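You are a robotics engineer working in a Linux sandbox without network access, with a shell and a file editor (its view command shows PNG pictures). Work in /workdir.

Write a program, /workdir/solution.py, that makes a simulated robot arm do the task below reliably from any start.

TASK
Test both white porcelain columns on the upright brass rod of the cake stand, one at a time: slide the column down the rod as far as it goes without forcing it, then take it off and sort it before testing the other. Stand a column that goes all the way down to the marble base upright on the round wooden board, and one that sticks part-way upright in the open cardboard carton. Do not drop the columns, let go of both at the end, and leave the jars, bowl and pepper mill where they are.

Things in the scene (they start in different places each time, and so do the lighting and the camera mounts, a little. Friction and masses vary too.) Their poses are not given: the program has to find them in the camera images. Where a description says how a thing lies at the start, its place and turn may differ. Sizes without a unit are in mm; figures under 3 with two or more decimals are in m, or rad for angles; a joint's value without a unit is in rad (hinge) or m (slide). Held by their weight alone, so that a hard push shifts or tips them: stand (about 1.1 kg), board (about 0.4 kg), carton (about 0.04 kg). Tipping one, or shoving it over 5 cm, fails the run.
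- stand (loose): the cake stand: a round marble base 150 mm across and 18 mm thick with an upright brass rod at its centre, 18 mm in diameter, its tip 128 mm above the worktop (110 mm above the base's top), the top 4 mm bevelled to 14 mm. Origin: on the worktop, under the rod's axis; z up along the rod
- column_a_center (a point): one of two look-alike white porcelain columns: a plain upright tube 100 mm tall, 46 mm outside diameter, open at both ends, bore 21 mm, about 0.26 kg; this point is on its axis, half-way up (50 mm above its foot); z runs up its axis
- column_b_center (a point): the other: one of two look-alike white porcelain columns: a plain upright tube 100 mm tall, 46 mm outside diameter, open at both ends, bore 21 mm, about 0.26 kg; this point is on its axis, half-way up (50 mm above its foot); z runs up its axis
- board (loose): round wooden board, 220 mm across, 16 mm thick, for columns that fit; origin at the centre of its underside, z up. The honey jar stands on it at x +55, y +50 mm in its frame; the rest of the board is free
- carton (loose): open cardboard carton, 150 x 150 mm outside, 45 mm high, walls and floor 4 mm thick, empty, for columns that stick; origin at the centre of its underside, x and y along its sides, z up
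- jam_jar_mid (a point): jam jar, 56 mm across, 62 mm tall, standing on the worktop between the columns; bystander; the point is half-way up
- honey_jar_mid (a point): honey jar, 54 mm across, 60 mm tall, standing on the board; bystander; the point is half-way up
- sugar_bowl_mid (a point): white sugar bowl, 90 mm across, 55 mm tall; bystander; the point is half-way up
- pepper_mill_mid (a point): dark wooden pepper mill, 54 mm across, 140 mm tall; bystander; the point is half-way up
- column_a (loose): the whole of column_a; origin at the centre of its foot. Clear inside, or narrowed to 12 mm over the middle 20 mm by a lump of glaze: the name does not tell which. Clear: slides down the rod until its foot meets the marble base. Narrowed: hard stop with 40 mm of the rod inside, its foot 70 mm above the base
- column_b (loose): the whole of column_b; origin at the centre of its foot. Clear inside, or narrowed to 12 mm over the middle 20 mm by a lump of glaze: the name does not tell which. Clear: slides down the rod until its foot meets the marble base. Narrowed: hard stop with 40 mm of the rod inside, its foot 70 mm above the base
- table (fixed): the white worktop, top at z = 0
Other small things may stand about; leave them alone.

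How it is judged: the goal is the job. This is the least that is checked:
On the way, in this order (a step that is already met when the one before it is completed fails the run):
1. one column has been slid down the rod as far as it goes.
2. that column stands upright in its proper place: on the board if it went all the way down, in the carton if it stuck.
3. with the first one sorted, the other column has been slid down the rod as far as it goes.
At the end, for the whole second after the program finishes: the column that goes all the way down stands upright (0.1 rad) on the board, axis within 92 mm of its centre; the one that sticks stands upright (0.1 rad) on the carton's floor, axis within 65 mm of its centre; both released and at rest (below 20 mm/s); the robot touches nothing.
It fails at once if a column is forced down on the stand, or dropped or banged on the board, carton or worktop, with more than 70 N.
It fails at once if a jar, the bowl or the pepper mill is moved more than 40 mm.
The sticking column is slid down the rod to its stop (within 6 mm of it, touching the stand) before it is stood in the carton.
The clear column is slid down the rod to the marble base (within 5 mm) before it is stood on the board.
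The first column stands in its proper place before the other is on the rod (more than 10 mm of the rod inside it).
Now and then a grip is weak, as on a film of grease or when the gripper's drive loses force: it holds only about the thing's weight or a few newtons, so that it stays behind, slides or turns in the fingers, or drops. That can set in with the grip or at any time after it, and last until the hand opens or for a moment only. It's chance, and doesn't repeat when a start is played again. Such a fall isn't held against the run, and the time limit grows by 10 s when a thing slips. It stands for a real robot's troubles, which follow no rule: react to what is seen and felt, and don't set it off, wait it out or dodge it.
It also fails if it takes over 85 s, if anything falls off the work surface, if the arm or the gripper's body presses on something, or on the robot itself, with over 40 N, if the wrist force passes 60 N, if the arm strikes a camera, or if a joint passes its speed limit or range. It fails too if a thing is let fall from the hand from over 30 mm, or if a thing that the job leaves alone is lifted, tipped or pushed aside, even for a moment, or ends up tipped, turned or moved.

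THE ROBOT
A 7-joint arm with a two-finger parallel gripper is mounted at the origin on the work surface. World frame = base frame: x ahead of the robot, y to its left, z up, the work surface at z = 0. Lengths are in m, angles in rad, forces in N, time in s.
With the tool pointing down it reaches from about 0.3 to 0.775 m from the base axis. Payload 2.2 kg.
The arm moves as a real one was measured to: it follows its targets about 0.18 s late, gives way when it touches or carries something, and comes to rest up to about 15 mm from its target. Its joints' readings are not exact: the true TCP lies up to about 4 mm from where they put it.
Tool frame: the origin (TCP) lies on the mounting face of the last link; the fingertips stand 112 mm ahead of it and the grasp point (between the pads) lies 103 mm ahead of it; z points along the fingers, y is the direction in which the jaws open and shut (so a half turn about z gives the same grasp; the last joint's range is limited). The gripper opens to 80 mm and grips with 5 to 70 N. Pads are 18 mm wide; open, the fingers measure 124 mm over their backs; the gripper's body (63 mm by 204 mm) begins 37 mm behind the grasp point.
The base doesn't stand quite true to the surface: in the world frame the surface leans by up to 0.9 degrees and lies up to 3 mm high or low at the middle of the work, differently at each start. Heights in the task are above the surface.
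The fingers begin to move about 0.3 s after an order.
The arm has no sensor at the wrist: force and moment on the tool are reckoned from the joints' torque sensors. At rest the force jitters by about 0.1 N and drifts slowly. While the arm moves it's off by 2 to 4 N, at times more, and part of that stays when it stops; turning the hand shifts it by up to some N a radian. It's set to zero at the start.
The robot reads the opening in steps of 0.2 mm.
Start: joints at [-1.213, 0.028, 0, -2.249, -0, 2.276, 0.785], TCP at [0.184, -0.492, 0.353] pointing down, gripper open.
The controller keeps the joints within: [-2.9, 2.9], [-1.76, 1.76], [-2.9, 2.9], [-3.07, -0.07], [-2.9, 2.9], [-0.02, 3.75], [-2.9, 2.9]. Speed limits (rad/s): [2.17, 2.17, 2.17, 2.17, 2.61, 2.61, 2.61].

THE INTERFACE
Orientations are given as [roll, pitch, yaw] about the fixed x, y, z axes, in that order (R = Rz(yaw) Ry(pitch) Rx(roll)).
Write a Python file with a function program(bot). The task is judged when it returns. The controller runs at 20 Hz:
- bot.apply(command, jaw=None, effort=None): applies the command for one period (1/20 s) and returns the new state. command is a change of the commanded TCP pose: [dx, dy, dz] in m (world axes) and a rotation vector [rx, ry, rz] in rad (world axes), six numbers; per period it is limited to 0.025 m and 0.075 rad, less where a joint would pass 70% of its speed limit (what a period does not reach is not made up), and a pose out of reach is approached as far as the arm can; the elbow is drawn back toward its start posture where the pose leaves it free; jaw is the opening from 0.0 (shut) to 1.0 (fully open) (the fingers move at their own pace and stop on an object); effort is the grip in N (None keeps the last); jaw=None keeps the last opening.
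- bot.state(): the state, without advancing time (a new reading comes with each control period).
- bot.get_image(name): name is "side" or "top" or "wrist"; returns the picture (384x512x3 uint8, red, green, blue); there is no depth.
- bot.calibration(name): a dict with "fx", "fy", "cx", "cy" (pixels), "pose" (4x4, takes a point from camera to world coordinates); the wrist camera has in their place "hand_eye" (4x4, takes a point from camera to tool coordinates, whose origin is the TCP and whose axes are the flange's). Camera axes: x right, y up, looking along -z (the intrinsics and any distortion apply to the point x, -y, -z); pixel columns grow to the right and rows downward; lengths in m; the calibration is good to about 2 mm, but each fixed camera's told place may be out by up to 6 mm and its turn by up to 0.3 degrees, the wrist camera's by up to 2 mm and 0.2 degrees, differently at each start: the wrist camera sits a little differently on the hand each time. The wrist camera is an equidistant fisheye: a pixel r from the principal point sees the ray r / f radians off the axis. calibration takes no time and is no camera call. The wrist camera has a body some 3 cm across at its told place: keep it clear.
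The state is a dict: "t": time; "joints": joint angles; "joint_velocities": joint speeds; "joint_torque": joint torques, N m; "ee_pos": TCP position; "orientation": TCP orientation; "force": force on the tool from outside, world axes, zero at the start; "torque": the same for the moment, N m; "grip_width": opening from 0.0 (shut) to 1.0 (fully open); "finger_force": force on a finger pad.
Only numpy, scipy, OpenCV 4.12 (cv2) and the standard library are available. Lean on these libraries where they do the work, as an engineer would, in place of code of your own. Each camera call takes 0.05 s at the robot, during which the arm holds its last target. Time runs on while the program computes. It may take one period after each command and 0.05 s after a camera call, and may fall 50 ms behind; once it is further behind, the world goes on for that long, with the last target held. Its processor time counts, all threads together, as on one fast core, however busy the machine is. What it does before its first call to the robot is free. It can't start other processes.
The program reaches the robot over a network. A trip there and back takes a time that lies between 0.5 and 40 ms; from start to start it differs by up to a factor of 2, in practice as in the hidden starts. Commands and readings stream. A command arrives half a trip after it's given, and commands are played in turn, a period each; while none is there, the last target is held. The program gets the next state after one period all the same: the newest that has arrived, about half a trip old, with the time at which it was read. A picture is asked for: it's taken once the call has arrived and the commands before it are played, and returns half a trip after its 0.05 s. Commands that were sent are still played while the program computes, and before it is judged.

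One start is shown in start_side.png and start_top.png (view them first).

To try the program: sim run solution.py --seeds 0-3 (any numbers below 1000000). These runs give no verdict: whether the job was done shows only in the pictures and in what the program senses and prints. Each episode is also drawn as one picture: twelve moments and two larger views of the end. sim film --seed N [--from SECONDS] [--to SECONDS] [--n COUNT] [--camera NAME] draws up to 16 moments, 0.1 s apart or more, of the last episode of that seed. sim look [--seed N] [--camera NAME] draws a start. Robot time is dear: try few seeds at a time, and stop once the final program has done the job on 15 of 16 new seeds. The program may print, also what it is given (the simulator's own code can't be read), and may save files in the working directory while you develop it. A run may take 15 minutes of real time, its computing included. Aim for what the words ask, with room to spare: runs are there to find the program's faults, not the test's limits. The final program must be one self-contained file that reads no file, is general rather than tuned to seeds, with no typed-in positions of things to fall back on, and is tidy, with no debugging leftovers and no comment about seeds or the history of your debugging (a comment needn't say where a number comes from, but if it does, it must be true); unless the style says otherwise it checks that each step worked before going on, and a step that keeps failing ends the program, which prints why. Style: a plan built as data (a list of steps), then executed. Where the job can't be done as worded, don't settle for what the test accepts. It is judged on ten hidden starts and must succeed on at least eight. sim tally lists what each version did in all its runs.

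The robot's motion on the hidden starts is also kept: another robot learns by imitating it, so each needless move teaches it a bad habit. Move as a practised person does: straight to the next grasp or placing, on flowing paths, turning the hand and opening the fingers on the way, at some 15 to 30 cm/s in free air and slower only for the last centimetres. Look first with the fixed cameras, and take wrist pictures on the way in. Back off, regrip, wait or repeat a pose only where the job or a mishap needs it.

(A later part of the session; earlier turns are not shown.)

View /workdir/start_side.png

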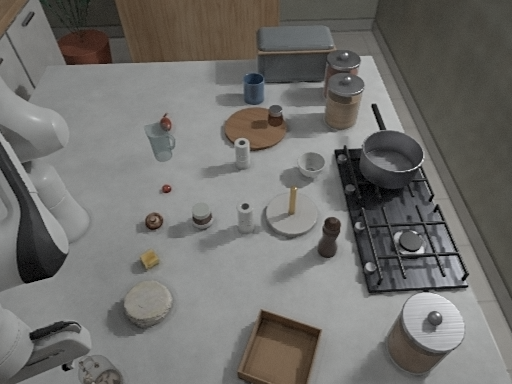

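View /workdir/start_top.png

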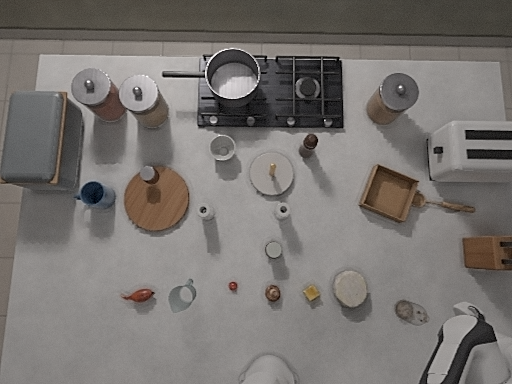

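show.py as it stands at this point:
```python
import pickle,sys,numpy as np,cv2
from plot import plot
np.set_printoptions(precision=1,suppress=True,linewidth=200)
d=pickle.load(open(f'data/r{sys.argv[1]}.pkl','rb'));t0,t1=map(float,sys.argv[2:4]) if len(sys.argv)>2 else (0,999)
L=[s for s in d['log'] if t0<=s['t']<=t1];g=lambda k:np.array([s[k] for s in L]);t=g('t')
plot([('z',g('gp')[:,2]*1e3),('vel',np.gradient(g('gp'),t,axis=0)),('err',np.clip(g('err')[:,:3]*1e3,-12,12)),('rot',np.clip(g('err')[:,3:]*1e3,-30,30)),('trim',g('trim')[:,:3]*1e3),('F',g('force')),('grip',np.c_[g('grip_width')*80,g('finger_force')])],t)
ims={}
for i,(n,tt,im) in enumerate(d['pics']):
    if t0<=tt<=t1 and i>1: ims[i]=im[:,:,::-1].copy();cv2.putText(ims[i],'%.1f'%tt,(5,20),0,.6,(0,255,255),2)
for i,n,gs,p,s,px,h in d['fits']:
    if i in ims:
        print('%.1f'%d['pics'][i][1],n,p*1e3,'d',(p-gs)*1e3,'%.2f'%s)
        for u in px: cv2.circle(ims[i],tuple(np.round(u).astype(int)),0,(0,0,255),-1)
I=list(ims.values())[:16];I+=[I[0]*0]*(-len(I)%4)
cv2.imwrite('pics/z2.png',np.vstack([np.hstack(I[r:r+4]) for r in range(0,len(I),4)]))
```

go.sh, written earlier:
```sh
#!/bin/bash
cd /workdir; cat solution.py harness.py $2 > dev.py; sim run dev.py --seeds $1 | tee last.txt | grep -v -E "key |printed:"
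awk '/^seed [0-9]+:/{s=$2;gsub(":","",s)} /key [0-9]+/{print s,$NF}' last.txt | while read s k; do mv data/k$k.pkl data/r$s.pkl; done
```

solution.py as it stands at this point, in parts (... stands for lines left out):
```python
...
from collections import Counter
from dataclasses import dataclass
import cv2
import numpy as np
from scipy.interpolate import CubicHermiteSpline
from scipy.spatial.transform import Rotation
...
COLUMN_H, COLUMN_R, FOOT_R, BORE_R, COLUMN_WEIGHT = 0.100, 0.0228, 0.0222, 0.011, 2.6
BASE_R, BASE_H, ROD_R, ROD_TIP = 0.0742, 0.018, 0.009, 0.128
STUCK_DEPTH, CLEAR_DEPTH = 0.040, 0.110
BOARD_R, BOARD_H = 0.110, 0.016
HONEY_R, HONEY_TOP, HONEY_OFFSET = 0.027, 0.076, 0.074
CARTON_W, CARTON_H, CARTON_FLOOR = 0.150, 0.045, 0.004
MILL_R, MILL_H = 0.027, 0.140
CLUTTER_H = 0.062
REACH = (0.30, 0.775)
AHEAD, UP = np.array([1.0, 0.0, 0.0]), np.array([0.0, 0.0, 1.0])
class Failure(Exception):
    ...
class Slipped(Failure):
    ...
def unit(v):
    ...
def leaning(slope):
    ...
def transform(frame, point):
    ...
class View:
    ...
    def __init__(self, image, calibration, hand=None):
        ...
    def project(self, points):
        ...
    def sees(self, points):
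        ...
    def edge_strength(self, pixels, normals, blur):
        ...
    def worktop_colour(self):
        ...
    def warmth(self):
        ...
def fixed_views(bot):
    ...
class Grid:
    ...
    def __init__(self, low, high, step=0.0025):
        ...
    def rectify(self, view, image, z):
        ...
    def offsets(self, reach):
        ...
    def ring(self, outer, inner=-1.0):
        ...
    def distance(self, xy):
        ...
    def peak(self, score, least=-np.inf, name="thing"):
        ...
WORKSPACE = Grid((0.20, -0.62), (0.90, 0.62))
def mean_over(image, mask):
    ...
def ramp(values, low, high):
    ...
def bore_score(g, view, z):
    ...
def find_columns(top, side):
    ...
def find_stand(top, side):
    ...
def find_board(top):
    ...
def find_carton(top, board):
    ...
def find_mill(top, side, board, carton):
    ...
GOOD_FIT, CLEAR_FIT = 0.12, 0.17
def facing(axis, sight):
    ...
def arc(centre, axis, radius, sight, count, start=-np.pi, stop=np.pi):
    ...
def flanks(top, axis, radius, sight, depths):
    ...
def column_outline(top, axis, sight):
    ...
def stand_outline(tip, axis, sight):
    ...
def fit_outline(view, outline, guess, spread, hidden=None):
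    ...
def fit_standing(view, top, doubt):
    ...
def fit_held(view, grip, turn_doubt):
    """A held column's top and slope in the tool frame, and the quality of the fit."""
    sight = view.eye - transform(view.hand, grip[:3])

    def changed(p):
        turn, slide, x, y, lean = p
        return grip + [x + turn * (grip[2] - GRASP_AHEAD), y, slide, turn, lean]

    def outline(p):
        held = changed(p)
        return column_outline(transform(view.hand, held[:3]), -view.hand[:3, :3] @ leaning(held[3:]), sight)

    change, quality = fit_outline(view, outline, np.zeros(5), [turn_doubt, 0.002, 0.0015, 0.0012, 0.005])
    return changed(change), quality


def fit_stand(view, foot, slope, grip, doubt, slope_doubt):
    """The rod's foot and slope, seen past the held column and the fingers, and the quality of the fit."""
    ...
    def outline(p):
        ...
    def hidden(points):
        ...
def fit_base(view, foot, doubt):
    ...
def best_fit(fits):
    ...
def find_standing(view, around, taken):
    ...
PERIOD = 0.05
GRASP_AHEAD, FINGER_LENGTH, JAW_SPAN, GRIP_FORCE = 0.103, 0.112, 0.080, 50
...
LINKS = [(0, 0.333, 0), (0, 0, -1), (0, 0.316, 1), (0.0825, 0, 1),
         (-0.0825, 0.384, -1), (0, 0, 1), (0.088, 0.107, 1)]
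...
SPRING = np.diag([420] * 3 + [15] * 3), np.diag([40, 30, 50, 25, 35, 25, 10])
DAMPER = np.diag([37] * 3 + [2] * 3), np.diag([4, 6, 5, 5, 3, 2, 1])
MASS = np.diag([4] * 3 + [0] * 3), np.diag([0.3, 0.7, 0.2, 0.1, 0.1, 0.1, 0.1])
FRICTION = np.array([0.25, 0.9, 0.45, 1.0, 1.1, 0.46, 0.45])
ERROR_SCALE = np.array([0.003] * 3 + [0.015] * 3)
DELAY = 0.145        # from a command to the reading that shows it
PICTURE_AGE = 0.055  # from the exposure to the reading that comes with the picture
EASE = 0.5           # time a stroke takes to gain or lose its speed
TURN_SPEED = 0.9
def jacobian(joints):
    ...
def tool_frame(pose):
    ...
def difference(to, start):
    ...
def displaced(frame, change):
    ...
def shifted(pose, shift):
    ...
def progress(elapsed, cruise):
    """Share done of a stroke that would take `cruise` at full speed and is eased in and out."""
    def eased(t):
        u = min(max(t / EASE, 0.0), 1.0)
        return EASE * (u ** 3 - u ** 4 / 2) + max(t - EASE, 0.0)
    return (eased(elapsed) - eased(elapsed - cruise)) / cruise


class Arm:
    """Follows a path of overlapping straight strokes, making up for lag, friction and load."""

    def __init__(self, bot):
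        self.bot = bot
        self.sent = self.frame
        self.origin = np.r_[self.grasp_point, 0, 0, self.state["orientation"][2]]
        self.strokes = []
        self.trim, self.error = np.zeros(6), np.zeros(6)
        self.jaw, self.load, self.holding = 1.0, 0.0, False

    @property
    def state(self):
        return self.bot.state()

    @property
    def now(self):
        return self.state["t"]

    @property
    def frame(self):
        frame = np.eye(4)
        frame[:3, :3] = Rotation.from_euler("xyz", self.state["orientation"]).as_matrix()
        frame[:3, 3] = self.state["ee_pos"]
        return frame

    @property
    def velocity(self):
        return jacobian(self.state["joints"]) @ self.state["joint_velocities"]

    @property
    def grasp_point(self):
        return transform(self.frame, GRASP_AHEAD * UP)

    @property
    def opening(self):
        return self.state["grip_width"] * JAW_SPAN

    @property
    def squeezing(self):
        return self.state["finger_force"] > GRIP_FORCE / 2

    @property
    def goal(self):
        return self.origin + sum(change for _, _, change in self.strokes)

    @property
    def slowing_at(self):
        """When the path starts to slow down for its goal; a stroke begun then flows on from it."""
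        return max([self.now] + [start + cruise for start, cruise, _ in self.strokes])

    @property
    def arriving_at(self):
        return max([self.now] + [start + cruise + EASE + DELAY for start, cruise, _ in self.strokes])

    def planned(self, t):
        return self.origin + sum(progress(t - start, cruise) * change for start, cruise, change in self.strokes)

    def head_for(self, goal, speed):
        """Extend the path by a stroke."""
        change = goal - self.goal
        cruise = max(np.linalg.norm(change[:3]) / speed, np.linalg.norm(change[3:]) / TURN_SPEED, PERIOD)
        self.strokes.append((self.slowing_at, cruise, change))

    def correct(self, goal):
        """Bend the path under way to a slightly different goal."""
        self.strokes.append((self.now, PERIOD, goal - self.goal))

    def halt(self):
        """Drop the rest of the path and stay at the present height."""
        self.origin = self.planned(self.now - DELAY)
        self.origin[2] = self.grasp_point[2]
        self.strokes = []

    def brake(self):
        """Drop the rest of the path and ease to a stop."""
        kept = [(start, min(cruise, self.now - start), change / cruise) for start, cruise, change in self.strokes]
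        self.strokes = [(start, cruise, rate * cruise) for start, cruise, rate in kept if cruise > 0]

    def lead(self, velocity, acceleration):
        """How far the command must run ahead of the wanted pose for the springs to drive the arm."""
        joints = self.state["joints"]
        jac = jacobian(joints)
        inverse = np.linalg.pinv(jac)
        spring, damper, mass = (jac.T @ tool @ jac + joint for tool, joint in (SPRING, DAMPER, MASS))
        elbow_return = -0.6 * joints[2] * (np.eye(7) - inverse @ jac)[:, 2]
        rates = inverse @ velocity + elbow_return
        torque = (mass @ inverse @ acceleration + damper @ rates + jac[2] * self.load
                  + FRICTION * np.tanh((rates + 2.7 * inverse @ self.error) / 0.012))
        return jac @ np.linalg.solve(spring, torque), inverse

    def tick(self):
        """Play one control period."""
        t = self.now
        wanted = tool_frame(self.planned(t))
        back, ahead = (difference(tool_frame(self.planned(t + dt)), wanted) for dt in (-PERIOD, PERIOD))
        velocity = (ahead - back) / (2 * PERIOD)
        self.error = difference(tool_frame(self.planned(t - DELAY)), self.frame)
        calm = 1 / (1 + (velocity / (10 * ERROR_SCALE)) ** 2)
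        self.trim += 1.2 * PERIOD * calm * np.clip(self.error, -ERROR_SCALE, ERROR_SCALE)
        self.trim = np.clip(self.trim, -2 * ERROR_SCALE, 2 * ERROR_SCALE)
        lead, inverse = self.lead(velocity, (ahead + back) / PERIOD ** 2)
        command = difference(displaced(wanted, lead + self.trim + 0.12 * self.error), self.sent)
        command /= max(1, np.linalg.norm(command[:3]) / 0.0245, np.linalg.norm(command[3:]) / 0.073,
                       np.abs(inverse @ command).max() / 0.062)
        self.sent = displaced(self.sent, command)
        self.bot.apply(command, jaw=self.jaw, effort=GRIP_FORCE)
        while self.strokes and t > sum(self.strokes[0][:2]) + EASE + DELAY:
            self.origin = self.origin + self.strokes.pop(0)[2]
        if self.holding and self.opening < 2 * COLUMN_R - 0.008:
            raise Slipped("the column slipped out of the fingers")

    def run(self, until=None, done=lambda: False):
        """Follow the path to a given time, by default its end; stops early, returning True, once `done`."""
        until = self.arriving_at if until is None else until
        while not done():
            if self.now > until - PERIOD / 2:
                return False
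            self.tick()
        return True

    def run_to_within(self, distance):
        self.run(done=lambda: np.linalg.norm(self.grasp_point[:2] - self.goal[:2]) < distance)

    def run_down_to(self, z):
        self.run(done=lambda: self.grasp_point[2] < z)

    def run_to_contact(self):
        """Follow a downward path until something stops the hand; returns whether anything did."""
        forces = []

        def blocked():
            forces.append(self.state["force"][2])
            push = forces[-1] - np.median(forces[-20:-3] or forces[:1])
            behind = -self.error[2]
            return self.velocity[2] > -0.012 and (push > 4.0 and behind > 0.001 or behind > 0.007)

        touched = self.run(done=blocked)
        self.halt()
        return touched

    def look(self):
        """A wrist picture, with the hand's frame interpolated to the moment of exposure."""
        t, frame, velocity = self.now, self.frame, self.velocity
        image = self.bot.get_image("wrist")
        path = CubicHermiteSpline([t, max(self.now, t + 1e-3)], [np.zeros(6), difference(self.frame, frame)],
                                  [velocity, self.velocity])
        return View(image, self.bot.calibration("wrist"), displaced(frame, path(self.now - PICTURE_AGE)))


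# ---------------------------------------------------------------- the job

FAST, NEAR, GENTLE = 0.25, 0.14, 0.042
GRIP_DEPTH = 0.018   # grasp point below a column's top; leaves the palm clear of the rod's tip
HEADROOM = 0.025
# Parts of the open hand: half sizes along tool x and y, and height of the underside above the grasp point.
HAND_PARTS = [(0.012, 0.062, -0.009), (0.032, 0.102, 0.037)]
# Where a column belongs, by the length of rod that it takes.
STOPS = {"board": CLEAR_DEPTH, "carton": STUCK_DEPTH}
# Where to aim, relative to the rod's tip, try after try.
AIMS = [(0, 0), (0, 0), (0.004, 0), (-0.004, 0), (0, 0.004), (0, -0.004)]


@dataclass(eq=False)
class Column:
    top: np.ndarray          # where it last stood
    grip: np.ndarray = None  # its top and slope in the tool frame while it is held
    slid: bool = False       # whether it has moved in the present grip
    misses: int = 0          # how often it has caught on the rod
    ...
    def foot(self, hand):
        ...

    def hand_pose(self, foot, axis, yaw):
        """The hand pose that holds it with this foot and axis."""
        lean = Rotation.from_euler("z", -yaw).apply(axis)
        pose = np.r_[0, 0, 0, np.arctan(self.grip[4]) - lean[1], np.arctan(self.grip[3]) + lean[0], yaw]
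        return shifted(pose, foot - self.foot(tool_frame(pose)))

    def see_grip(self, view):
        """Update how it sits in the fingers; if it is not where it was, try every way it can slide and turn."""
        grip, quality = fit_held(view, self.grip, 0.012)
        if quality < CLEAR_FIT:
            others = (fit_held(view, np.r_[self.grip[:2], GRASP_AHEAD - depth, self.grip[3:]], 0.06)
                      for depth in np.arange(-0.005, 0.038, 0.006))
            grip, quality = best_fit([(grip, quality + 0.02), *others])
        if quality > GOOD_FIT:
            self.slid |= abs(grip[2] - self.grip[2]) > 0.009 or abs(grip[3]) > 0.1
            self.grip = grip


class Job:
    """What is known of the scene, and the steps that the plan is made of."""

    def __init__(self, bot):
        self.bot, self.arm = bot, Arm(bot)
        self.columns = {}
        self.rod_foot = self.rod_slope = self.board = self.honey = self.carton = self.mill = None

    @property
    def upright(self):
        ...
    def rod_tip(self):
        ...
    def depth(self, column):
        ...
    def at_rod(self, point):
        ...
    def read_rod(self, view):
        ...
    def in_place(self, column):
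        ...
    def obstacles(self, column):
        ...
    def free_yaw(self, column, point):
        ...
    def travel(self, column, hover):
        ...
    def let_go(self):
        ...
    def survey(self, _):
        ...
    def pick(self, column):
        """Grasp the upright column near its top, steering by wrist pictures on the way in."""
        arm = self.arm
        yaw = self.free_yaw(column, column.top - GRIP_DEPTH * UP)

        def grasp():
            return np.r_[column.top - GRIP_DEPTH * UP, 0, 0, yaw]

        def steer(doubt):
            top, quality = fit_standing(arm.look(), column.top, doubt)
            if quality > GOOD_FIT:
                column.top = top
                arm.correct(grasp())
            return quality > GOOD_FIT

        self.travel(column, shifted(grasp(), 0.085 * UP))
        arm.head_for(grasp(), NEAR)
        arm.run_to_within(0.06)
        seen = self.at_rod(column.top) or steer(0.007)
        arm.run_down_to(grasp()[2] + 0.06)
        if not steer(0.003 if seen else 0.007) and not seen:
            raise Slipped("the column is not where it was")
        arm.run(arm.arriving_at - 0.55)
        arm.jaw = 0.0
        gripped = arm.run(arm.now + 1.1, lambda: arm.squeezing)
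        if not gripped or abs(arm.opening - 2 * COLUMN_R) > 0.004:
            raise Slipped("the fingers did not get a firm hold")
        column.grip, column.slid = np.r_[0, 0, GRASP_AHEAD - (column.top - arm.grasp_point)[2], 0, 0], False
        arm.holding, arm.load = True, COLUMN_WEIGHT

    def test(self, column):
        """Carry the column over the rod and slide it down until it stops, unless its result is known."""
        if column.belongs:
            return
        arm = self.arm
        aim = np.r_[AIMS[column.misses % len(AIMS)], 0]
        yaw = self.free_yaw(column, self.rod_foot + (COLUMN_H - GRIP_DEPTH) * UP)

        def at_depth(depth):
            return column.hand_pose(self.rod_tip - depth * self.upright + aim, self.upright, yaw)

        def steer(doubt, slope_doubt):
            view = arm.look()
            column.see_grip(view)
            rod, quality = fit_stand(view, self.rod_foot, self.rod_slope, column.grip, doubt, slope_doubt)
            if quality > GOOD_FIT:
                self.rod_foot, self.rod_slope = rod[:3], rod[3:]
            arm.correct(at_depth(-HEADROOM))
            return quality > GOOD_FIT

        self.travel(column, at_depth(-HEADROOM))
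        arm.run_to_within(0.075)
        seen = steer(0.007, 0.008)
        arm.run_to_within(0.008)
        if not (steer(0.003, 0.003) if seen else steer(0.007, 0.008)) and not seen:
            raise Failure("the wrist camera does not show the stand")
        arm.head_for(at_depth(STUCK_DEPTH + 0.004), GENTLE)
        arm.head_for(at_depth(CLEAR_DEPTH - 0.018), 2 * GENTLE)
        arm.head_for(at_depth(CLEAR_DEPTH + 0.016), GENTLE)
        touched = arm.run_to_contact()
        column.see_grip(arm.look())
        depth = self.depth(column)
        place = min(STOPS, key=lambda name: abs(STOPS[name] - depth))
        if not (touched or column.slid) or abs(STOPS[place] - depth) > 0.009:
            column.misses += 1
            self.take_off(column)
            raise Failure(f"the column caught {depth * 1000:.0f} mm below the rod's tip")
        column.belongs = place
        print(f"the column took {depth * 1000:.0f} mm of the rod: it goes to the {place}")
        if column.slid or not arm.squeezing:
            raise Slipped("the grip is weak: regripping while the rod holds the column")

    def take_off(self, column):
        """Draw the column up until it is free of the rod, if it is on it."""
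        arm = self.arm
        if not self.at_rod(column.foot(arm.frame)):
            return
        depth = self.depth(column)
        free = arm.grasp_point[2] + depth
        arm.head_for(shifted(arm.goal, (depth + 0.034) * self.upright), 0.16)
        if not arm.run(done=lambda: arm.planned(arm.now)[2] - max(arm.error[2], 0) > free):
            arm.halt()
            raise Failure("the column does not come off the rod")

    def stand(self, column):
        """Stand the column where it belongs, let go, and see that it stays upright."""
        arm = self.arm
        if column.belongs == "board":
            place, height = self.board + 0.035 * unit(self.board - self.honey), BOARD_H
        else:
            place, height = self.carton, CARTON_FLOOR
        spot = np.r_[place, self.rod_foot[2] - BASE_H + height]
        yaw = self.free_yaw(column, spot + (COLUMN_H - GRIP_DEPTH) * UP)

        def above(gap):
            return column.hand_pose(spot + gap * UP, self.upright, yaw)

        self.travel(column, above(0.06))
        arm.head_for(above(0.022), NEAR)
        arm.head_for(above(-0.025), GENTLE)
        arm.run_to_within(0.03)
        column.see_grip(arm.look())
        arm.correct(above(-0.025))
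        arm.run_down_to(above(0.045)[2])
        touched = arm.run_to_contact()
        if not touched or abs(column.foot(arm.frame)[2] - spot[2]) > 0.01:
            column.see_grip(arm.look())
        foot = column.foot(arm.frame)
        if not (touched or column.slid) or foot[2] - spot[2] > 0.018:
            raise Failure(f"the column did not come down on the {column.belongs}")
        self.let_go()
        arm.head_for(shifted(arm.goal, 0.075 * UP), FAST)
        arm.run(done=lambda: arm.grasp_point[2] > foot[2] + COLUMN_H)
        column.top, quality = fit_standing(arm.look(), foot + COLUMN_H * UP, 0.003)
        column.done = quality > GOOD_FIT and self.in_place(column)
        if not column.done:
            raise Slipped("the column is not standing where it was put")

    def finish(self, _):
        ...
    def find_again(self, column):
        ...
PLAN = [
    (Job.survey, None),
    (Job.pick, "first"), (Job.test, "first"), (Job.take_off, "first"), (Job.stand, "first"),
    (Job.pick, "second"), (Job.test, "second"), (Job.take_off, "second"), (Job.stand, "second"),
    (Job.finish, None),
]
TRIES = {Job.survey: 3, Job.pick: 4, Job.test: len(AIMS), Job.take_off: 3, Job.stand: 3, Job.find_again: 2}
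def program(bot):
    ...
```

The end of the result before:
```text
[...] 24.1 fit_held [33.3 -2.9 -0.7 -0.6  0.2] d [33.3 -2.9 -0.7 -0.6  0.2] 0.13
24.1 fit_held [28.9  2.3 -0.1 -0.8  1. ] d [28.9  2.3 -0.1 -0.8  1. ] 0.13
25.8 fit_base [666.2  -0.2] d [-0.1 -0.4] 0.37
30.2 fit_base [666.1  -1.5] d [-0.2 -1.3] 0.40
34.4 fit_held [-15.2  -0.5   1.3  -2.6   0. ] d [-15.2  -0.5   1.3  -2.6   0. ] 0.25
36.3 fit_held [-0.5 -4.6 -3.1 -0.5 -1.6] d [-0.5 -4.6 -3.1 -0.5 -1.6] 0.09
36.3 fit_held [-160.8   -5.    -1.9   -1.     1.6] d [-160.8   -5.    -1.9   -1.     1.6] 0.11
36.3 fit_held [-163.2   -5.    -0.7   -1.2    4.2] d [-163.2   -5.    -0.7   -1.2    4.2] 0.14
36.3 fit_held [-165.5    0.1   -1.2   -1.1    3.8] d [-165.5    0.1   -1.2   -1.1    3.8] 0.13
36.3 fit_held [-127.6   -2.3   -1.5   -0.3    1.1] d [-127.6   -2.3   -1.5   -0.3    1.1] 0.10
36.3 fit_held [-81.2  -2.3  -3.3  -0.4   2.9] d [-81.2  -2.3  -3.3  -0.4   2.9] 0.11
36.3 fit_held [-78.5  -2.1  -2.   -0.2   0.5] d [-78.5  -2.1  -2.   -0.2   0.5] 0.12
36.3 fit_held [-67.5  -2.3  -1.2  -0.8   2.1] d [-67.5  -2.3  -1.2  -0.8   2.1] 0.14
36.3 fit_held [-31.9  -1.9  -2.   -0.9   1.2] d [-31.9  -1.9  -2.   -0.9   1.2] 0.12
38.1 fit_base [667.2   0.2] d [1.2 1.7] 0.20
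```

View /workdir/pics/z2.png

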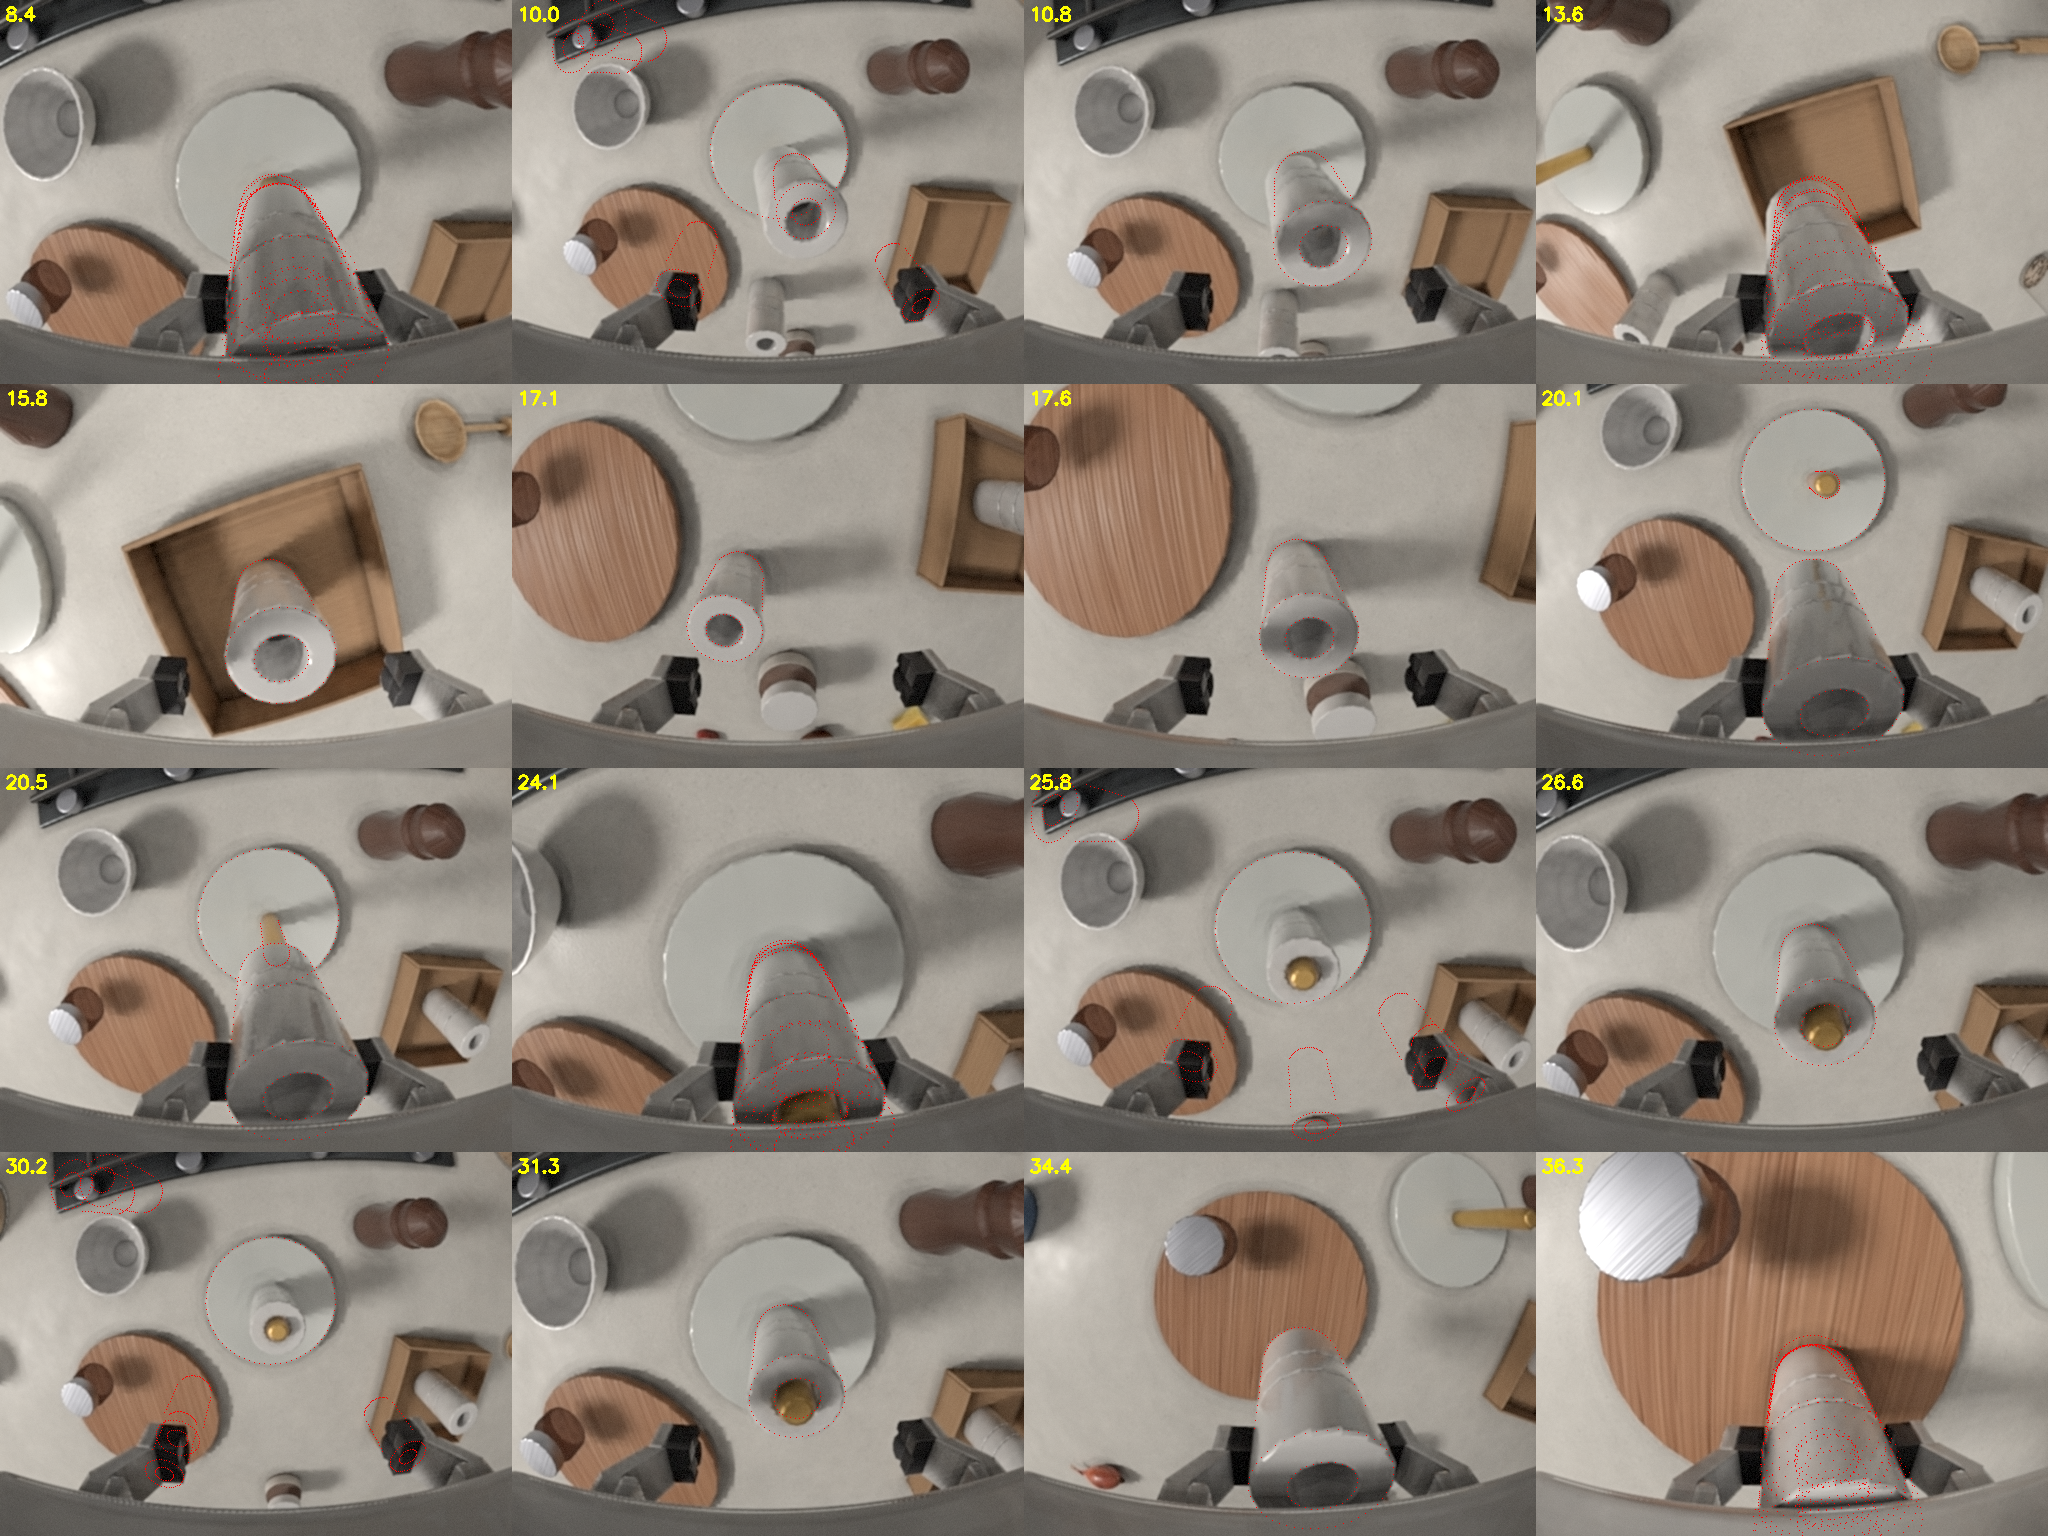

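```bash
cd /workdir; python3 - <<'E'
s=open('solution.py').read()
def rep(a,b):
    global s
    assert s.count(a)==1,(a,s.count(a)); s=s.replace(a,b)
a=s.index('    def see_grip');b=s.index('class Job')
s=s[:a]+'''    def see_grip(self, view):
        """Update how it sits in the fingers; returns whether it was seen about where it was before."""
        before = self.grip
        grip, quality = fit_held(view, before, 0.012)
        if quality > GOOD_FIT:
            self.grip = grip
        if quality < CLEAR_FIT:
            grip, quality = best_fit(fit_held(view, before + [0, 0, slide, 0, 0], 0.06)
                                     for slide in np.arange(0, 0.025, 0.006))
            if quality > CLEAR_FIT:
                self.grip = grip
        _, _, slide, turn, _ = abs(self.grip - before)
        return self.grip is not before and slide < 0.006 and turn < 0.1


'''+s[b:]
rep("    slid: bool = False       # whether it has moved in the present grip\n","")
rep("0.0012, 0.005])","0.0012, 0.4 * turn_doubt])")
rep("column.grip, column.slid = np.r_[0, 0, GRASP_AHEAD - (column.top - arm.grasp_point)[2], 0, 0], False","column.grip = np.r_[0, 0, GRASP_AHEAD - (column.top - arm.grasp_point)[2], 0, 0]")
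a=s.index("        column.see_grip(arm.look())\n        depth =");b=s.index('    def take_off')
s=s[:a]+'''        firm = column.see_grip(arm.look()) and arm.squeezing and column.grip[2] < GRASP_AHEAD - GRIP_DEPTH / 2
        depth = self.depth(column)
        if not firm and depth > STUCK_DEPTH - STOP_TOLERANCE:
            raise Slipped("the grip is weak: regripping while the rod holds the column")
        place = min(STOPS, key=lambda name: abs(STOPS[name] - depth))
        if not touched or abs(STOPS[place] - depth) > STOP_TOLERANCE:
            column.misses += 1
            self.take_off(column)
            raise Failure(f"the column caught {depth * 1000:.0f} mm below the rod's tip")
        column.belongs = place
        print(f"the column took {depth * 1000:.0f} mm of the rod: it goes to the {place}")

'''+s[b:]
rep('''STUCK_DEPTH}
''','''STUCK_DEPTH}
STOP_TOLERANCE = 0.008
''')
rep('''        touched = arm.run_to_contact()
        if not touched or abs(column.foot(arm.frame)[2] - spot[2]) > 0.01:
            column.see_grip(arm.look())
        foot = column.foot(arm.frame)
        if not (touched or column.slid) or foot[2] - spot[2] > 0.018:
            raise Failure(f"the column did not come down on the {column.belongs}")
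''','''        # In a weak grip, landing pushes the column up between the fingers instead of stopping the hand.
        landed = arm.run_to_contact() or not column.see_grip(arm.look())
        foot = column.foot(arm.frame)
        if not landed or foot[2] - spot[2] > 0.018:
            raise Failure(f"the column did not come down on the {column.belongs}")
        foot[2] = max(foot[2], spot[2] - 0.004)
''')
open('solution.py','w').write(s)
E
(cat inj.py; cat <<'E'
EV=[('place','loose'),('down','loose'),('place','loose')]
AIMS[0]=(0.007,0.002)
_t=Job.take_off
def _to(j,c): AIMS[0]=(0,0);_t(j,c)
Job.take_off=_to;TRIES[_to]=3
E
) > i2.py; ./go.sh 14 i2.py; python3 show.py 14 >/dev/null
```

View /workdir/pics/z.png

```text
seed 14: ran (33.38 s, 0.39 s of it while the program computed)
  peaks (forces smoothed over 0.04 s; joint_speed as a share of its limit): {'wrist_N': 14.21, 'joint_speed': 0.32}
    6.9 test: the column caught 3 mm below the rod's tip
    9.2 the column took 38 mm of the rod: it goes to the carton
    11.6 INJECT place loose
    21.1 INJECT down loose
    22.4 test: the grip is weak: regripping while the rod holds the column
    24.0 the column rests on the rod as one that goes to the board
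    29.0 INJECT place loose
    31.9 both columns are tested and sorted
seed 14 drawn, picture: /workdir/pics/film_35_14.png
1 run
```

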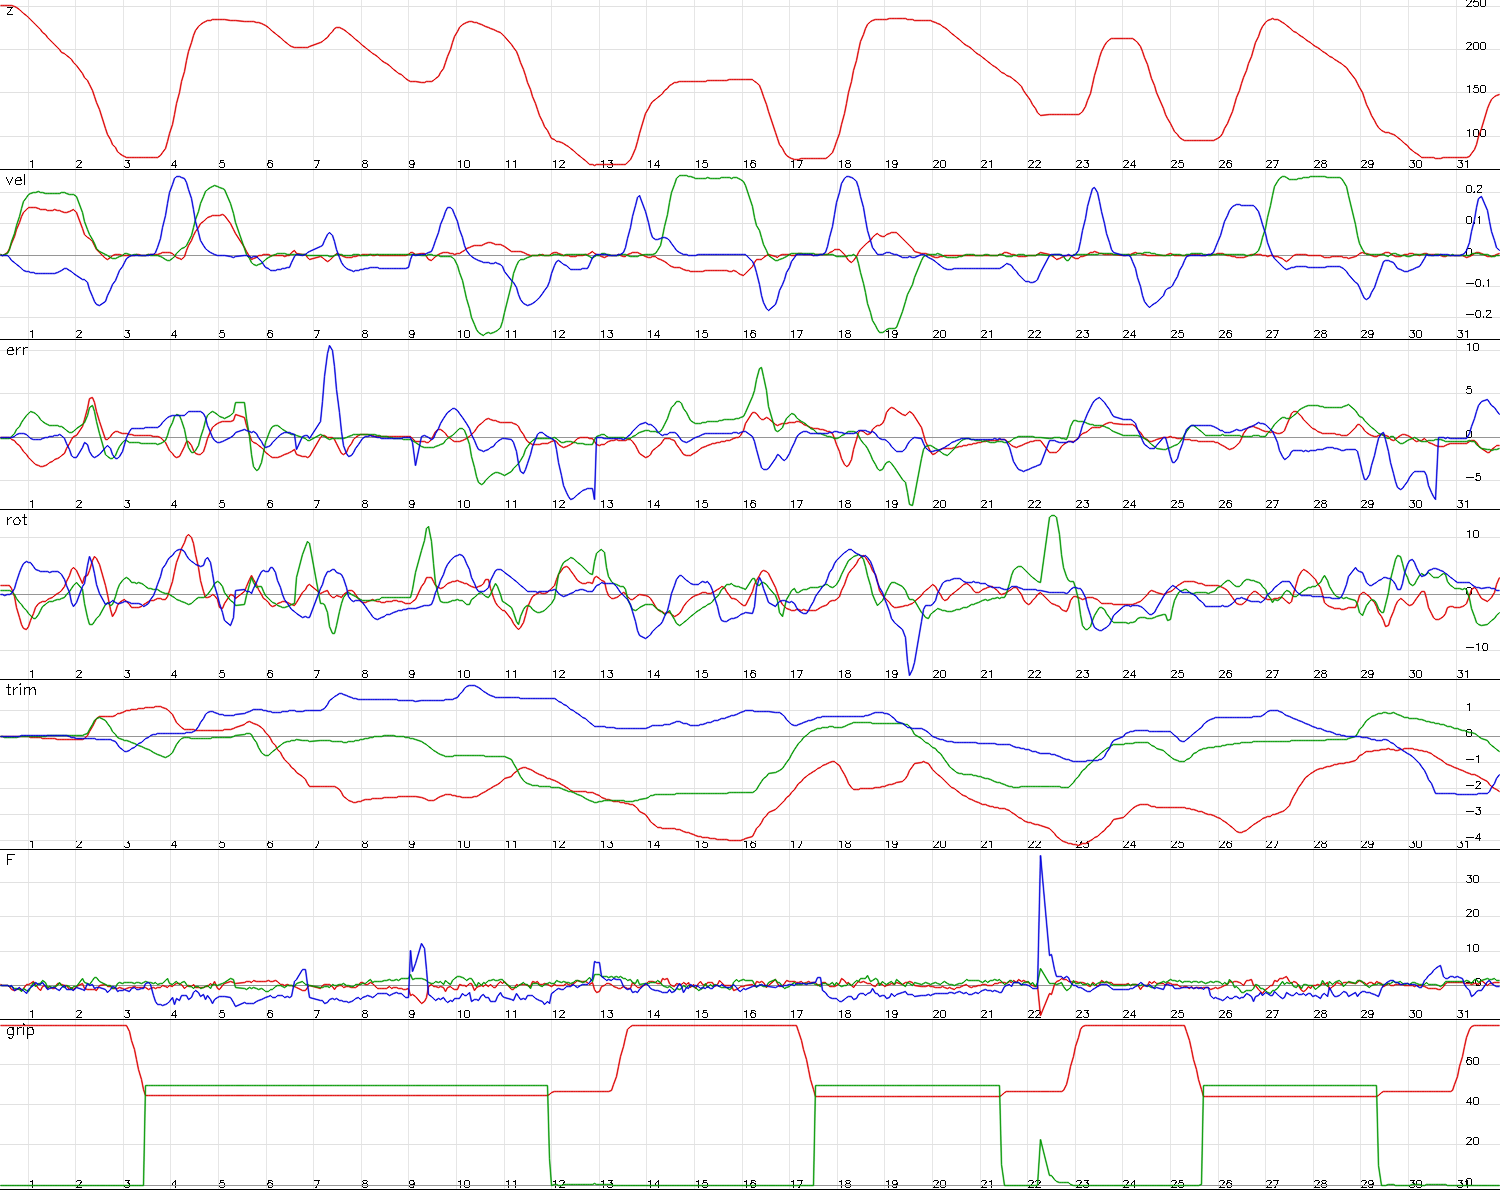

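```bash
cd /workdir; python3 - <<'E'
s=open('solution.py').read()
def rep(a,b):
    global s
    assert s.count(a)==1,(a,s.count(a)); s=s.replace(a,b)
rep('''        touched = self.run(done=blocked)
        self.halt()
        return touched
''','''        try:
            return self.run(done=blocked)
        finally:
            self.halt()
''')
rep("2 * GENTLE","SLIDING")
rep("FAST, NEAR, GENTLE = 0.25, 0.14, 0.042","FAST, NEAR, SLIDING, GENTLE = 0.25, 0.14, 0.068, 0.042")
open('solution.py','w').write(s)
E
sed -n '195,480p' solution.py; awk 'length>120' solution.py; sim run solution.py --seeds 100-107
```

```text


def find_carton(top, board):
    """The brown square that is not the board."""
    g = WORKSPACE
    brown = ramp(top.warmth(), 0.06, 0.14)
    flat = g.rectify(top, brown, 0.7 * CARTON_H) * (g.distance(board) > BOARD_R + 0.01)
    score = mean_over(flat, g.ring(CARTON_W / 2)) - mean_over(flat, g.ring(0.13, 0.11))
    rough = g.peak(score * (g.distance((0, 0)) < REACH[1] + 0.03), 0.4, "carton")
    g = Grid(rough - 0.15, rough + 0.15)
    flat = g.rectify(top, brown, 0.7 * CARTON_H)
    x, y = g.offsets(0.13)
    scores = []
    for a in np.arange(0, np.pi / 2, np.pi / 24):
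        out = np.maximum(abs(x * np.cos(a) + y * np.sin(a)), abs(y * np.cos(a) - x * np.sin(a))) - CARTON_W / 2
        scores.append(mean_over(flat, out < 0) - mean_over(flat, (out > 0) & (out < 0.015)))
    return g.peak(np.max(scores, axis=0), 0.4, "carton")


def find_mill(top, side, board, carton):
    """A slim, dark, reddish upright in both views."""
    g = WORKSPACE
    score = (g.distance(board) > BOARD_R + 0.015) & (g.distance(carton) > CARTON_W / 2 + 0.015)
    for view in (top, side):
        brown = (ramp(cv2.blur(view.warmth(), (3, 3)), 0.01, 0.06)
                 * ramp(view.gray / view.worktop_colour().mean(), 0.8, 0.6))
        solid = np.mean([g.rectify(view, brown, z) for z in (0.02, 0.045, 0.07, 0.095, 0.12)], axis=0)
        score = score * np.clip(mean_over(solid, g.ring(0.02)) - mean_over(solid, g.ring(0.055, 0.04)), 0, 1)
    return g.peak(score, 0.05, "pepper mill")


# ---------------------------------------------------------------- outline fitting

GOOD_FIT, CLEAR_FIT = 0.12, 0.17


def facing(axis, sight):
    """Two directions square to an axis: towards the camera, which lies at `sight`, and sideways."""
    sideways = unit(np.cross(axis, sight))
    return np.cross(sideways, axis), sideways


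def arc(centre, axis, radius, sight, count, start=-np.pi, stop=np.pi):
    """Points and tangents of a circle; angles count from the side nearest the camera."""
    front, sideways = facing(axis, sight)
    a = (start + (np.arange(count) + 0.5) / count * (stop - start))[:, None]
    return np.c_[centre + radius * (np.cos(a) * front + np.sin(a) * sideways),
                 np.cos(a) * sideways - np.sin(a) * front]


def flanks(top, axis, radius, sight, depths):
    """Points and tangents of a cylinder's two silhouette lines, at depths below its top."""
    front, sideways = facing(axis, sight)
    c = min(radius / (sight @ front), 0.9)
    points = np.vstack([top + radius * (c * front + s * np.sqrt(1 - c * c) * sideways) - np.outer(depths, axis)
                        for s in (-1, 1)])
    return np.c_[points, np.tile(axis, (len(points), 1))]


def column_outline(top, axis, sight):
    return np.vstack([arc(top, axis, COLUMN_R, sight, 48), arc(top, axis, BORE_R, sight, 32),
                      flanks(top, axis, COLUMN_R, sight, np.linspace(0.03, 0.095, 12)),
                      arc(top - COLUMN_H * axis, axis, FOOT_R, sight, 24, -1.15, 1.15)])


def stand_outline(tip, axis, sight):
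    return np.vstack([arc(tip - CLEAR_DEPTH * axis, axis, BASE_R, sight, 72),
                      arc(tip - 0.004 * axis, axis, ROD_R, sight, 20, 1.4, 2 * np.pi - 1.4),
                      flanks(tip, axis, ROD_R, sight, np.linspace(0.008, 0.1, 10))])


def fit_outline(view, outline, guess, spread, hidden=None):
    """Move an outline onto the picture's edges; returns its parameters and how much it stands out there.

    The first two parameters are searched on a grid, then all are refined by the cross-entropy method.
    """
    rng = np.random.default_rng(0)
    guess, spread, n = np.asarray(guess, float), np.asarray(spread, float), len(guess)
    mean, root = np.zeros(n), np.diag([0.3, 0.3] + [1.0] * (n - 2))
    trials = np.pad(np.mgrid[-3:3:25j, -3:3:25j].reshape(2, -1).T, ((0, 0), (0, n - 2)))
    on_grid = True
    for blur, rounds in ((1.8, 4), (0.7, 4)):
        about, params = mean, guess + spread * mean
        model = outline(params)
        seen = view.sees(model[:, :3])
        if hidden:
            seen &= ~hidden(model[:, :3])
        if seen.mean() < 0.25:
            return guess, 0.0
        pixels = view.project(model[seen, :3])
        normals = unit(view.project(model[seen, :3] + 1e-4 * model[seen, 3:]) - pixels) @ [[0, 1], [-1, 0]]
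        slopes = np.array([view.project(outline(params + 0.01 * step)[seen, :3]) - pixels
                           for step in np.diag(spread)]) / 0.01
        for _ in range(rounds):
            support = view.edge_strength(pixels + np.tensordot(trials - about, slopes, 1), normals, blur).mean(axis=1)
            best = np.argsort(0.003 * np.sum(trials ** 2, axis=1) - support)[:20]
            mean = trials[best[:1 if on_grid else 5]].mean(axis=0)
            if not on_grid:
                root = 1.3 * np.linalg.cholesky(np.cov(trials[best].T) + 1e-5 * np.eye(n))
            trials, on_grid = mean + rng.standard_normal((300, n)) @ root.T, False
    lines = pixels + np.tensordot(mean - about, slopes, 1) + np.multiply.outer([0, -4, 4], normals)
    on, *beside = view.edge_strength(lines, normals, blur).mean(axis=1)
    return guess + spread * mean, (on - np.mean(beside)) * seen.mean()


def fit_standing(view, top, doubt):
    """The top of an upright column that is near `top`, and the quality of the fit."""
    sight = view.eye - top
    axes = np.array([[1, 0, 0], [0, 1, 0], sight / sight[2]])
    change, quality = fit_outline(view, lambda p: column_outline(top + p @ axes, UP, sight),
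                                  np.zeros(3), [doubt, doubt, 0.004])
    return top + change @ axes, quality


def fit_held(view, grip, turn_doubt):
    """A held column's top and slope in the tool frame, and the quality of the fit."""
    sight = view.eye - transform(view.hand, grip[:3])

    def changed(p):
        turn, slide, x, y, lean = p
        return grip + [x + turn * (grip[2] - GRASP_AHEAD), y, slide, turn, lean]

    def outline(p):
        held = changed(p)
        return column_outline(transform(view.hand, held[:3]), -view.hand[:3, :3] @ leaning(held[3:]), sight)

    change, quality = fit_outline(view, outline, np.zeros(5), [turn_doubt, 0.002, 0.0015, 0.0012, 0.4 * turn_doubt])
    return changed(change), quality


def fit_stand(view, foot, slope, grip, doubt, slope_doubt):
    """The rod's foot and slope, seen past the held column and the fingers, and the quality of the fit."""
    sight = view.eye - foot - CLEAR_DEPTH * UP
    eye = (view.eye - view.hand[:3, 3]) @ view.hand[:3, :3]

    def outline(p):
        return stand_outline(p[:3] + CLEAR_DEPTH * leaning(p[3:]), leaning(p[3:]), sight)

    def hidden(points):
        rays = (points - view.eye) @ view.hand[:3, :3]
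        rays /= rays[:, 2:]
        slices = grip[:3] + np.outer(np.linspace(0, COLUMN_H, 8), leaning(grip[3:])) - eye
        misses = np.linalg.norm(rays[:, None] * slices[:, 2:] - slices, axis=2).min(axis=1)
        return (misses < COLUMN_R + 0.002) | (eye[0] + rays[:, 0] * (FINGER_LENGTH - eye[2]) < 0.011)

    return fit_outline(view, outline, np.r_[foot, slope], [doubt, doubt, doubt / 2, slope_doubt, slope_doubt], hidden)


def fit_base(view, foot, doubt):
    """The rod's foot, from the marble base's rim alone, and the quality of the fit."""
    xy, quality = fit_outline(view, lambda p: arc(np.r_[p, foot[2]], UP, BASE_R, AHEAD, 72), foot[:2], [doubt, doubt])
    return np.r_[xy, foot[2]], quality


def best_fit(fits):
    return max(fits, key=lambda fit: fit[1])


def find_standing(view, around, taken):
    """The top of the likeliest upright column around a place, but for the one at `taken`, and its quality."""
    g, z = Grid(around - 0.16, around + 0.16), COLUMN_H + BOARD_H / 2
    score = np.where(g.distance(taken) > 0.035, bore_score(g, view, z), -1)
    fits = []
    for _ in range(5):
        place = g.peak(score)
        score[g.distance(place) < COLUMN_R] = -1
        fits.append(fit_standing(view, np.r_[place, z], 0.004))
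    return best_fit(fits)


# ---------------------------------------------------------------- the arm

PERIOD = 0.05
GRASP_AHEAD, FINGER_LENGTH, JAW_SPAN, GRIP_FORCE = 0.103, 0.112, 0.080, 50
# Link offset a, link length d and twist in quarter turns (modified Denavit-Hartenberg).
LINKS = [(0, 0.333, 0), (0, 0, -1), (0, 0.316, 1), (0.0825, 0, 1),
         (-0.0825, 0.384, -1), (0, 0, 1), (0.088, 0.107, 1)]
# The arm is modelled as masses on damped springs, at the tool and at the joints, with dry joint friction.
SPRING = np.diag([420] * 3 + [15] * 3), np.diag([40, 30, 50, 25, 35, 25, 10])
DAMPER = np.diag([37] * 3 + [2] * 3), np.diag([4, 6, 5, 5, 3, 2, 1])
MASS = np.diag([4] * 3 + [0] * 3), np.diag([0.3, 0.7, 0.2, 0.1, 0.1, 0.1, 0.1])
FRICTION = np.array([0.25, 0.9, 0.45, 1.0, 1.1, 0.46, 0.45])
ERROR_SCALE = np.array([0.003] * 3 + [0.015] * 3)
DELAY = 0.145        # from a command to the reading that shows it
PICTURE_AGE = 0.055  # from the exposure to the reading that comes with the picture
EASE = 0.5           # time a stroke takes to gain or lose its speed
TURN_SPEED = 0.9


def jacobian(joints):
    frame, axes, origins = np.eye(4), [], []
    for (a, d, twist), q in zip(LINKS, joints):
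        ca, sa, c, s = 1 - abs(twist), twist, np.cos(q), np.sin(q)
        frame = frame @ [[c, -s, 0, a], [s * ca, c * ca, -sa, -d * sa],
                         [s * sa, c * sa, ca, d * ca], [0, 0, 0, 1]]
        axes.append(frame[:3, 2])
        origins.append(frame[:3, 3])
    return np.vstack([np.cross(axes, frame[:3, 3] - origins).T, np.transpose(axes)])


def tool_frame(pose):
    """TCP frame of a hand pose: grasp point x, y, z, then roll and pitch from pointing down, and yaw."""
    frame = np.eye(4)
    frame[:3, :3] = Rotation.from_euler("xyz", pose[3:] + [np.pi, 0, 0]).as_matrix()
    frame[:3, 3] = pose[:3] - GRASP_AHEAD * frame[:3, 2]
    return frame


def difference(to, start):
    """Shift and rotation vector, in world axes, from one frame to another."""
    return np.r_[to[:3, 3] - start[:3, 3], Rotation.from_matrix(to[:3, :3] @ start[:3, :3].T).as_rotvec()]


def displaced(frame, change):
    moved = np.eye(4)
    moved[:3, :3] = Rotation.from_rotvec(change[3:]).as_matrix() @ frame[:3, :3]
    moved[:3, 3] = frame[:3, 3] + change[:3]
    return moved


def shifted(pose, shift):
    return np.r_[pose[:3] + shift, pose[3:]]


def progress(elapsed, cruise):
    """Share done of a stroke that would take `cruise` at full speed and is eased in and out."""
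    def eased(t):
        u = min(max(t / EASE, 0.0), 1.0)
        return EASE * (u ** 3 - u ** 4 / 2) + max(t - EASE, 0.0)
    return (eased(elapsed) - eased(elapsed - cruise)) / cruise


class Arm:
    """Follows a path of overlapping straight strokes, making up for lag, friction and load."""

    def __init__(self, bot):
        self.bot = bot
        self.sent = self.frame
        self.origin = np.r_[self.grasp_point, 0, 0, self.state["orientation"][2]]
        self.strokes = []
        self.trim, self.error = np.zeros(6), np.zeros(6)
        self.jaw, self.load, self.holding = 1.0, 0.0, False

    @property
    def state(self):
        return self.bot.state()

    @property
    def now(self):
        return self.state["t"]

    @property
    def frame(self):
        frame = np.eye(4)
        frame[:3, :3] = Rotation.from_euler("xyz", self.state["orientation"]).as_matrix()
        frame[:3, 3] = self.state["ee_pos"]
        return frame

    @property
    def velocity(self):
        return jacobian(self.state["joints"]) @ self.state["joint_velocities"]

    @property
    def grasp_point(self):
        return transform(self.frame, GRASP_AHEAD * UP)

    @property
    def opening(self):
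        return self.state["grip_width"] * JAW_SPAN

    @property
    def squeezing(self):
        return self.state["finger_force"] > GRIP_FORCE / 2

    @property
    def goal(self):
        return self.origin + sum(change for _, _, change in self.strokes)

    @property
    def slowing_at(self):
        """When the path starts to slow down for its goal; a stroke begun then flows on from it."""
        return max([self.now] + [start + cruise for start, cruise, _ in self.strokes])

    @property
    def arriving_at(self):
        return max([self.now] + [start + cruise + EASE + DELAY for start, cruise, _ in self.strokes])
seed 100: ran (26.44 s, 0.25 s of it while the program computed)
  peaks (forces smoothed over 0.04 s; joint_speed as a share of its limit): {'wrist_N': 11.4, 'joint_speed': 0.27}
  printed:
    the column took 108 mm of the rod: it goes to the board
    the column took 39 mm of the rod: it goes to the carton
    both columns are tested and sorted
seed 101: ran (28.16 s, 0.25 s of it while the program computed)
  peaks (forces smoothed over 0.04 s; joint_speed as a share of its limit): {'wrist_N': 8.07, 'joint_speed': 0.44}
  printed:
    the column took 108 mm of the rod: it goes to the board
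    the column took 40 mm of the rod: it goes to the carton
    both columns are tested and sorted
seed 102: ran (29.44 s, 0.16 s of it while the program computed)
  peaks (forces smoothed over 0.04 s; joint_speed as a share of its limit): {'wrist_N': 9.29, 'joint_speed': 0.42}
  printed:
    the column took 42 mm of the rod: it goes to the carton
    the column took 109 mm of the rod: it goes to the board
    both columns are tested and sorted
seed 103: ran (28.08 s, 0.19 s of it while the program computed)
  peaks (forces smoothed over 0.04 s; joint_speed as a share of its limit): {'wrist_N': 8.2, 'joint_speed': 0.45}
  printed:
    the column took 109 mm of the rod: it goes to the board
    the column took 39 mm of the rod: it goes to the carton
    both columns are tested and sorted
seed 104: ran (29.7 s, 0.17 s of it while the program computed)
  peaks (forces smoothed over 0.04 s; joint_speed as a share of its limit): {'wrist_N': 9.18, 'joint_speed': 0.45}
  printed:
    the column took 38 mm of the rod: it goes to the carton
    the column took 109 mm of the rod: it goes to the board
    both columns are tested and sorted
seed 105: ran (27.37 s, 0.23 s of it while the program computed)
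  peaks (forces smoothed over 0.04 s; joint_speed as a share of its limit): {'wrist_N': 6.49, 'joint_speed': 0.45}
  printed:
    the column took 108 mm of the rod: it goes to the board
    the column took 37 mm of the rod: it goes to the carton
    both columns are tested and sorted
seed 106: ran (27.02 s, 0.17 s of it while the program computed)
  peaks (forces smoothed over 0.04 s; joint_speed as a share of its limit): {'wrist_N': 11.24, 'joint_speed': 0.38}
  printed:
    the column took 108 mm of the rod: it goes to the board
    the column took 39 mm of the rod: it goes to the carton
    both columns are tested and sorted
seed 107: ran (29.84 s, 0.31 s of it while the program computed)
  peaks (forces smoothed over 0.04 s; joint_speed as a share of its limit): {'wrist_N': 11.46, 'joint_speed': 0.34}
  printed:
    the column took 42 mm of the rod: it goes to the carton
    the column took 110 mm of the rod: it goes to the board
    both columns are tested and sorted
seed 100 drawn, picture: /workdir/pics/film_43_100.png
seed 101 drawn, picture: /workdir/pics/film_43_101.png
seed 102 drawn, picture: /workdir/pics/film_43_102.png
seed 103 drawn, picture: /workdir/pics/film_43_103.png
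seed 104 drawn, picture: /workdir/pics/film_43_104.png
seed 105 drawn, picture: /workdir/pics/film_43_105.png
seed 106 drawn, picture: /workdir/pics/film_43_106.png
seed 107 drawn, picture: /workdir/pics/film_43_107.png
8 run
```

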